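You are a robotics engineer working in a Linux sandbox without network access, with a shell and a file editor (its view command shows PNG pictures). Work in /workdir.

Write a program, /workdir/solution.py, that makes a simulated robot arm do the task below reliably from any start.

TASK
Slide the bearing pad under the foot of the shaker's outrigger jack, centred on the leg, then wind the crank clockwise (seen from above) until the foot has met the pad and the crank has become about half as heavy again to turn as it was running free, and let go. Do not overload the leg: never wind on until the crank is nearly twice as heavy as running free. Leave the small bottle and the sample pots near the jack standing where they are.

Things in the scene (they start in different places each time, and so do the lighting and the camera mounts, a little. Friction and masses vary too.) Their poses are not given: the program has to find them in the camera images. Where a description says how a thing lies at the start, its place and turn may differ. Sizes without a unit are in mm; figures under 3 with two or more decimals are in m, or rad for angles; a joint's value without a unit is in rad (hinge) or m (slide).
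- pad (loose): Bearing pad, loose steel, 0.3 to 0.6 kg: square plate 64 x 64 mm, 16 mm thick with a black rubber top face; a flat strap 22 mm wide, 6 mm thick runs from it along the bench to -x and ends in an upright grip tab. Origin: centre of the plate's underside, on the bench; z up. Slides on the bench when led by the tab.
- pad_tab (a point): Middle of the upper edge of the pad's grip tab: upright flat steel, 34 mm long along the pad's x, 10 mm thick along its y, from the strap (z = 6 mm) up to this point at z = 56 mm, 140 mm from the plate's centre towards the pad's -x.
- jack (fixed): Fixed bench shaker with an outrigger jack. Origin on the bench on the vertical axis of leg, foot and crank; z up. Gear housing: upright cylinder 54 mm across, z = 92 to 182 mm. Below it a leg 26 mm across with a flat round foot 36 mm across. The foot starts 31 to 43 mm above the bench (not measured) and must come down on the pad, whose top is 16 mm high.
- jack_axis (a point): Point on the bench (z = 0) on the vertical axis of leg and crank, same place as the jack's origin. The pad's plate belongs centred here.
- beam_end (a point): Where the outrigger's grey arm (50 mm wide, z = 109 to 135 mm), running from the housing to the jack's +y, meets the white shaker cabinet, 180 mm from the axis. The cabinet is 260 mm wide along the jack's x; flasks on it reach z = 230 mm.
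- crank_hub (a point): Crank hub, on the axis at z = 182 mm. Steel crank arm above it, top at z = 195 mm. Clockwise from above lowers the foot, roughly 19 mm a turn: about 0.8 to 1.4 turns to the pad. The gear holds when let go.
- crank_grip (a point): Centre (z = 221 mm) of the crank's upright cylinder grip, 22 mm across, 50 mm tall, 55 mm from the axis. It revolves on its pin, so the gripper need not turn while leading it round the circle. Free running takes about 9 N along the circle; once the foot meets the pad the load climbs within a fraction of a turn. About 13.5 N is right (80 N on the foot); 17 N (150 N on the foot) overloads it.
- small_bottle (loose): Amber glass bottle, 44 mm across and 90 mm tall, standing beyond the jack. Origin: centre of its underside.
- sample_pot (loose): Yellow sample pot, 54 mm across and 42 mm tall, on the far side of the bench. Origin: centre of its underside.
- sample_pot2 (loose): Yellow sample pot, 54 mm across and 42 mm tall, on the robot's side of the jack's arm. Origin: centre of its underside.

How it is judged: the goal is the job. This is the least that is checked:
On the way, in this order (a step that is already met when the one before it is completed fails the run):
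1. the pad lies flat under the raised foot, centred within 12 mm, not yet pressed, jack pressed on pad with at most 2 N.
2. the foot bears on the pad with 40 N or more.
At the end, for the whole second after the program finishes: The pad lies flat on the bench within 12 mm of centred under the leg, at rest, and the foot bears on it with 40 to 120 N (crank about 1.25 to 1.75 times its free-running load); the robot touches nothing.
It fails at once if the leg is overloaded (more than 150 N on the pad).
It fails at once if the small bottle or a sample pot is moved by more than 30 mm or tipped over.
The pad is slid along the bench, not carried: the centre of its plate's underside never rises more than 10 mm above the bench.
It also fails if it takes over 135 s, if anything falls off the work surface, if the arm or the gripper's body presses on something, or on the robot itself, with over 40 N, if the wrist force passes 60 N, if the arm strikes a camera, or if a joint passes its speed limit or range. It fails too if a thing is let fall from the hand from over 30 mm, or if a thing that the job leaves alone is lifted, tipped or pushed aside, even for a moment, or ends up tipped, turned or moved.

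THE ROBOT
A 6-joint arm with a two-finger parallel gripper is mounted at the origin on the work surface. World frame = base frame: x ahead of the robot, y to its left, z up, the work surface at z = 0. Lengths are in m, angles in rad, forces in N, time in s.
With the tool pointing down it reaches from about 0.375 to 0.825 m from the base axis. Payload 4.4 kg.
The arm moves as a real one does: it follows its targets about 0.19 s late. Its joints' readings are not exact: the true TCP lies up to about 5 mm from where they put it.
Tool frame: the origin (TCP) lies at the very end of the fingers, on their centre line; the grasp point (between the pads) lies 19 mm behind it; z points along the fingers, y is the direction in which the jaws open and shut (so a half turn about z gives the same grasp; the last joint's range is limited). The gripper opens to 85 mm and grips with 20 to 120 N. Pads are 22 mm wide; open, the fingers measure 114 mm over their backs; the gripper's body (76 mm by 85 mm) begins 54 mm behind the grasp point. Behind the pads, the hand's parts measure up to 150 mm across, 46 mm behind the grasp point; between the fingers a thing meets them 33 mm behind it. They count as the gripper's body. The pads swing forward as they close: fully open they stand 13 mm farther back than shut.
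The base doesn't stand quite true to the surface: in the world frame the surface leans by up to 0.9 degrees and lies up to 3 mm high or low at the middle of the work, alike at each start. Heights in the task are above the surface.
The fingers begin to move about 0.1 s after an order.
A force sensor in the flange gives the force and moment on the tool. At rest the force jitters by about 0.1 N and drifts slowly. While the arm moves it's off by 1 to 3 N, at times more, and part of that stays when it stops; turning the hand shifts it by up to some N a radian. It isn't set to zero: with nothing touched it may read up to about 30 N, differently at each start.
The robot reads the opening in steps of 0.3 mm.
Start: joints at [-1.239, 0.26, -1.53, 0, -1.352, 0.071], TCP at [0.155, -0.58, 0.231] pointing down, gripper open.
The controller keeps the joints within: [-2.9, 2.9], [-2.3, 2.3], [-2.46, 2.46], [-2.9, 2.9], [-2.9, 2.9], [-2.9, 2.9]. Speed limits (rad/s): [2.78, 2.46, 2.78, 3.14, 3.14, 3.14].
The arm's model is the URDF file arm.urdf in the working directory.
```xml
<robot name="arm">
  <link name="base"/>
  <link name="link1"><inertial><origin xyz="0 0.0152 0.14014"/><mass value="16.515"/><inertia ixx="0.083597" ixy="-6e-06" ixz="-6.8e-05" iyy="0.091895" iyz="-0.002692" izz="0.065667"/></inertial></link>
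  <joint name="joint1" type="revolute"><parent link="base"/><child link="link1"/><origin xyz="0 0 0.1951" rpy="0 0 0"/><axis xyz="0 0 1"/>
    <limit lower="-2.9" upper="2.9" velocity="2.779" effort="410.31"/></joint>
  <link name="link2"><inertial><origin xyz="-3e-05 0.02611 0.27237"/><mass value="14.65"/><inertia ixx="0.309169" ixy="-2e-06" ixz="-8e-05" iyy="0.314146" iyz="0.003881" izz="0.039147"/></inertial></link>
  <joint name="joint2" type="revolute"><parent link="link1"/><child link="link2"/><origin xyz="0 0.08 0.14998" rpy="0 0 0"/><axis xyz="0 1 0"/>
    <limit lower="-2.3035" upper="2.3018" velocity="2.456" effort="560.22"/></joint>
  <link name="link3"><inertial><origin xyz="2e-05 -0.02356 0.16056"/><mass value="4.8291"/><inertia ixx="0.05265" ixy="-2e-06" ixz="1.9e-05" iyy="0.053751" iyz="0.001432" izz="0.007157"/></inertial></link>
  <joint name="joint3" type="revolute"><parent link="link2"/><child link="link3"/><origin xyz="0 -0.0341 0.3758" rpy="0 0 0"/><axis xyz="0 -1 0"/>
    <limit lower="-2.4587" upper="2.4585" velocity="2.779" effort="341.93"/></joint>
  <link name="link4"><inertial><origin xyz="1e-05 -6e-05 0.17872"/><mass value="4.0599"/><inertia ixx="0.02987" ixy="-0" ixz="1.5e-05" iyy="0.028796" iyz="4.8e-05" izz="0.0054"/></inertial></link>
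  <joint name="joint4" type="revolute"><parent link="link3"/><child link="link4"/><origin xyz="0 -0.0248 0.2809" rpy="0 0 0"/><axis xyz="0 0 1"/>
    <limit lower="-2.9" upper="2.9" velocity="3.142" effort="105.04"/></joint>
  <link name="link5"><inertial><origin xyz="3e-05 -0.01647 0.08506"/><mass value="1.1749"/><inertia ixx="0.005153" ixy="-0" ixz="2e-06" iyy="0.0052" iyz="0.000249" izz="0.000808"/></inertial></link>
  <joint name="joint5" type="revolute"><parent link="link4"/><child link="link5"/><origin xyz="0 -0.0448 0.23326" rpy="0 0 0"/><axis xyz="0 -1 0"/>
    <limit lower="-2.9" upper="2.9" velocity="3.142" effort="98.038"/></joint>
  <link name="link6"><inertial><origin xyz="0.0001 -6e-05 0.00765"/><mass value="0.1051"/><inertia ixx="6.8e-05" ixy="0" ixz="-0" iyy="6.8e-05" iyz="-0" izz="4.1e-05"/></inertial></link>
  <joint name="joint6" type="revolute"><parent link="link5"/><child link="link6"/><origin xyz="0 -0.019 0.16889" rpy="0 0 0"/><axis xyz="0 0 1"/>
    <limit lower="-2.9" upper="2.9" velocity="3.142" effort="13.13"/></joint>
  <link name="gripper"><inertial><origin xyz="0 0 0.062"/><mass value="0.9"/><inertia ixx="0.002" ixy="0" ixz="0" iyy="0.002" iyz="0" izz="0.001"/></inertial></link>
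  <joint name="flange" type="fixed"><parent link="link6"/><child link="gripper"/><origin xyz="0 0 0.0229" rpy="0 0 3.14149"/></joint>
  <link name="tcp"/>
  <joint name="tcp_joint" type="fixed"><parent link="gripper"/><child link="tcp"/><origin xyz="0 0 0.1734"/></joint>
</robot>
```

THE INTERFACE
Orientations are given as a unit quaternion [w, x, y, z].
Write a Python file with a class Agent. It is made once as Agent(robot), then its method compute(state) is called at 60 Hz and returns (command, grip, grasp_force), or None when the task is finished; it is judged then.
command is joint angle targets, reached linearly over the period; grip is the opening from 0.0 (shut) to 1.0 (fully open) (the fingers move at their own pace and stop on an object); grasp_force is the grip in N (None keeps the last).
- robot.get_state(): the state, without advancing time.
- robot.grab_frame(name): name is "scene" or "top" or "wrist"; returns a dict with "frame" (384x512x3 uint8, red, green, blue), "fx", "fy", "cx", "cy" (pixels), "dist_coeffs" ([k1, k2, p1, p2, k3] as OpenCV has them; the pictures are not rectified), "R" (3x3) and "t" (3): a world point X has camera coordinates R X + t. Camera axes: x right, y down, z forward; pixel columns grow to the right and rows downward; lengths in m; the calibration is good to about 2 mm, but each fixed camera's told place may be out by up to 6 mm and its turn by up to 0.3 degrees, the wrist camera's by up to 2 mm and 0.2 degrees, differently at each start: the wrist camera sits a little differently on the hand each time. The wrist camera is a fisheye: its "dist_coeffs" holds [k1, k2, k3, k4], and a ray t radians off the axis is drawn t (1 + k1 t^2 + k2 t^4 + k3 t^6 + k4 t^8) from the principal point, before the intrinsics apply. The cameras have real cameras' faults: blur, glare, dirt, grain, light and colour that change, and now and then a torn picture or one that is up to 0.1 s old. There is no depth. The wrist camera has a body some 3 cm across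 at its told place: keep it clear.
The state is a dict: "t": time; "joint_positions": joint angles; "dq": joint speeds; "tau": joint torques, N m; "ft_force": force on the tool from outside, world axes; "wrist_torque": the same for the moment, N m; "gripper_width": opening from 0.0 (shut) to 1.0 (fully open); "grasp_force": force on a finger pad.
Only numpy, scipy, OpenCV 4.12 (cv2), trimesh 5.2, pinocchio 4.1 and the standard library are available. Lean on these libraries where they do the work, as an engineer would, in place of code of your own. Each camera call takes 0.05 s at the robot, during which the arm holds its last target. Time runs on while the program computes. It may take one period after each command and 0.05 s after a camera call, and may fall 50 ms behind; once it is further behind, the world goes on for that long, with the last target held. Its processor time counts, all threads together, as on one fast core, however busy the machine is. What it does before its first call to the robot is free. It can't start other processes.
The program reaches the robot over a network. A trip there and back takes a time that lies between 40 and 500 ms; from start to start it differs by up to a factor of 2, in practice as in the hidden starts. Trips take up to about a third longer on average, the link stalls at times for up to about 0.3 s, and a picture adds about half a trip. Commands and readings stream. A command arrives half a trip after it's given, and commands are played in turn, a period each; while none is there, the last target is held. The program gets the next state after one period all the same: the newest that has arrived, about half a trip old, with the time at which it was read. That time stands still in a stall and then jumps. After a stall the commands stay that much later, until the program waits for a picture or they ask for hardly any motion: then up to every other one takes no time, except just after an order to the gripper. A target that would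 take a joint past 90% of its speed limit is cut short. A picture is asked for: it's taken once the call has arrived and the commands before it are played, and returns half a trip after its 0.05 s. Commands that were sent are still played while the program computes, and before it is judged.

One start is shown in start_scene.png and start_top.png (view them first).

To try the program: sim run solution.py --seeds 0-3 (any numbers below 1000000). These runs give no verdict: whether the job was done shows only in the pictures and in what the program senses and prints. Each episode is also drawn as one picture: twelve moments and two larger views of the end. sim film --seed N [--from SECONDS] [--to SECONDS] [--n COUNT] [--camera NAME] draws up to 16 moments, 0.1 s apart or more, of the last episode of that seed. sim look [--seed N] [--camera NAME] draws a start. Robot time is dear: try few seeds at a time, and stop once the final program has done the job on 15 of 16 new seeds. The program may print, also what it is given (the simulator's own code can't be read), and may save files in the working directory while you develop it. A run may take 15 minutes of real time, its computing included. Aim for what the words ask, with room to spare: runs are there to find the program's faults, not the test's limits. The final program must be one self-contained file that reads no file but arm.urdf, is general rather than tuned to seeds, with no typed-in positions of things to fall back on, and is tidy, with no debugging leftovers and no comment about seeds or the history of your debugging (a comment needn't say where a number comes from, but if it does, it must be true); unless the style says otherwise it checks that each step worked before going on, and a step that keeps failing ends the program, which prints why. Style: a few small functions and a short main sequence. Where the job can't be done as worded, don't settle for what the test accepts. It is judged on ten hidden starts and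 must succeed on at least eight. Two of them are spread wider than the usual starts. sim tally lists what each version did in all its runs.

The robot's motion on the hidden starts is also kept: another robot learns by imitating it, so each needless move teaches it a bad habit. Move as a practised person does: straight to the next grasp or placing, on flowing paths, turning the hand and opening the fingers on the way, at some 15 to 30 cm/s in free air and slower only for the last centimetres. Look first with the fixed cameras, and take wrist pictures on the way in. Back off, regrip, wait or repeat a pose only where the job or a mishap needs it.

View /workdir/start_scene.png

View /workdir/start_top.png

```bash
cd /workdir; ls -la; sim --help; sim run --help; sim look --help; sim film --help; nproc; which python python3; python3 -c "import cv2,pinocchio,scipy;print(cv2.__version__)"
```

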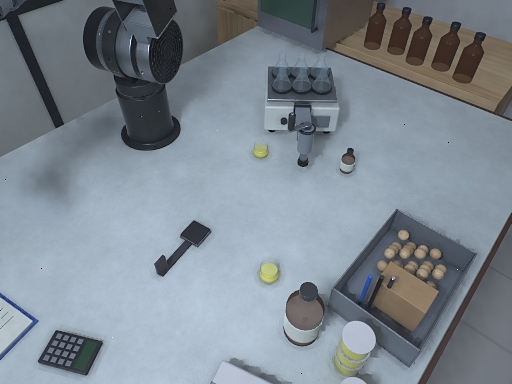

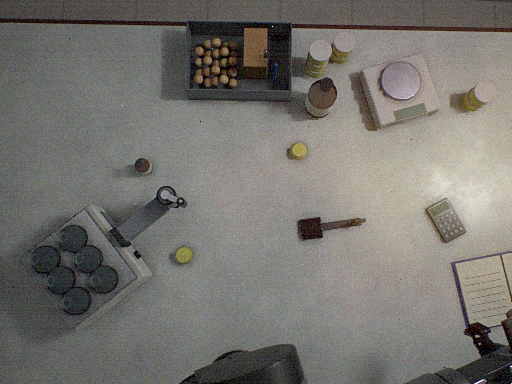

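```text
total 632
drwxr-xr-x  3 agent agent   4096 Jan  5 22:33 .
drwxr-xr-x 23 root  root    4096 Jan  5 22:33 ..
-rw-r--r--  1 agent agent   3039 Jan  1  1970 arm.urdf
drwxr-xr-x  2 agent agent   4096 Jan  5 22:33 pics
-rw-r--r--  1 agent agent 228592 Jan  1  1970 start_scene.png
-rw-r--r--  1 agent agent 398184 Jan  1  1970 start_top.png
usage: sim [-h] {run,look,film,tally} ...

positional arguments:
  {run,look,film,tally}

options:
  -h, --help            show this help message and exit
usage: sim run [-h] [--seeds SEEDS] [--film] program

positional arguments:
  program

options:
  -h, --help     show this help message and exit
  --seeds SEEDS
  --film
usage: sim look [-h] [--seed SEED] [--camera CAMERA]

options:
  -h, --help       show this help message and exit
  --seed SEED
  --camera CAMERA
usage: sim film [-h] [--seed SEED] [--from START] [--to STOP] [--n N]
                [--camera CAMERA]

options:
  -h, --help       show this help message and exit
  --seed SEED
  --from START
  --to STOP
  --n N
  --camera CAMERA
4
/bin/python
/bin/python3
4.12.0
```

```bash
cd /workdir; for s in 0 1 2 3 4 5; do sim look --seed $s --camera top; sim look --seed $s --camera scene; done; sim look --seed 0 --camera wrist; sim look --seed 0; ls pics; sim tally
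```

```text
picture: /workdir/pics/look_1.png
picture: /workdir/pics/look_2.png
picture: /workdir/pics/look_3.png
picture: /workdir/pics/look_4.png
picture: /workdir/pics/look_5.png
picture: /workdir/pics/look_6.png
picture: /workdir/pics/look_7.png
picture: /workdir/pics/look_8.png
picture: /workdir/pics/look_9.png
picture: /workdir/pics/look_10.png
picture: /workdir/pics/look_11.png
picture: /workdir/pics/look_12.png
picture: /workdir/pics/look_13.png
picture: /workdir/pics/look_14.png
look_1.png
look_10.png
look_11.png
look_12.png
look_13.png
look_14.png
look_2.png
look_3.png
look_4.png
look_5.png
look_6.png
look_7.png
look_8.png
look_9.png
no runs yet
```

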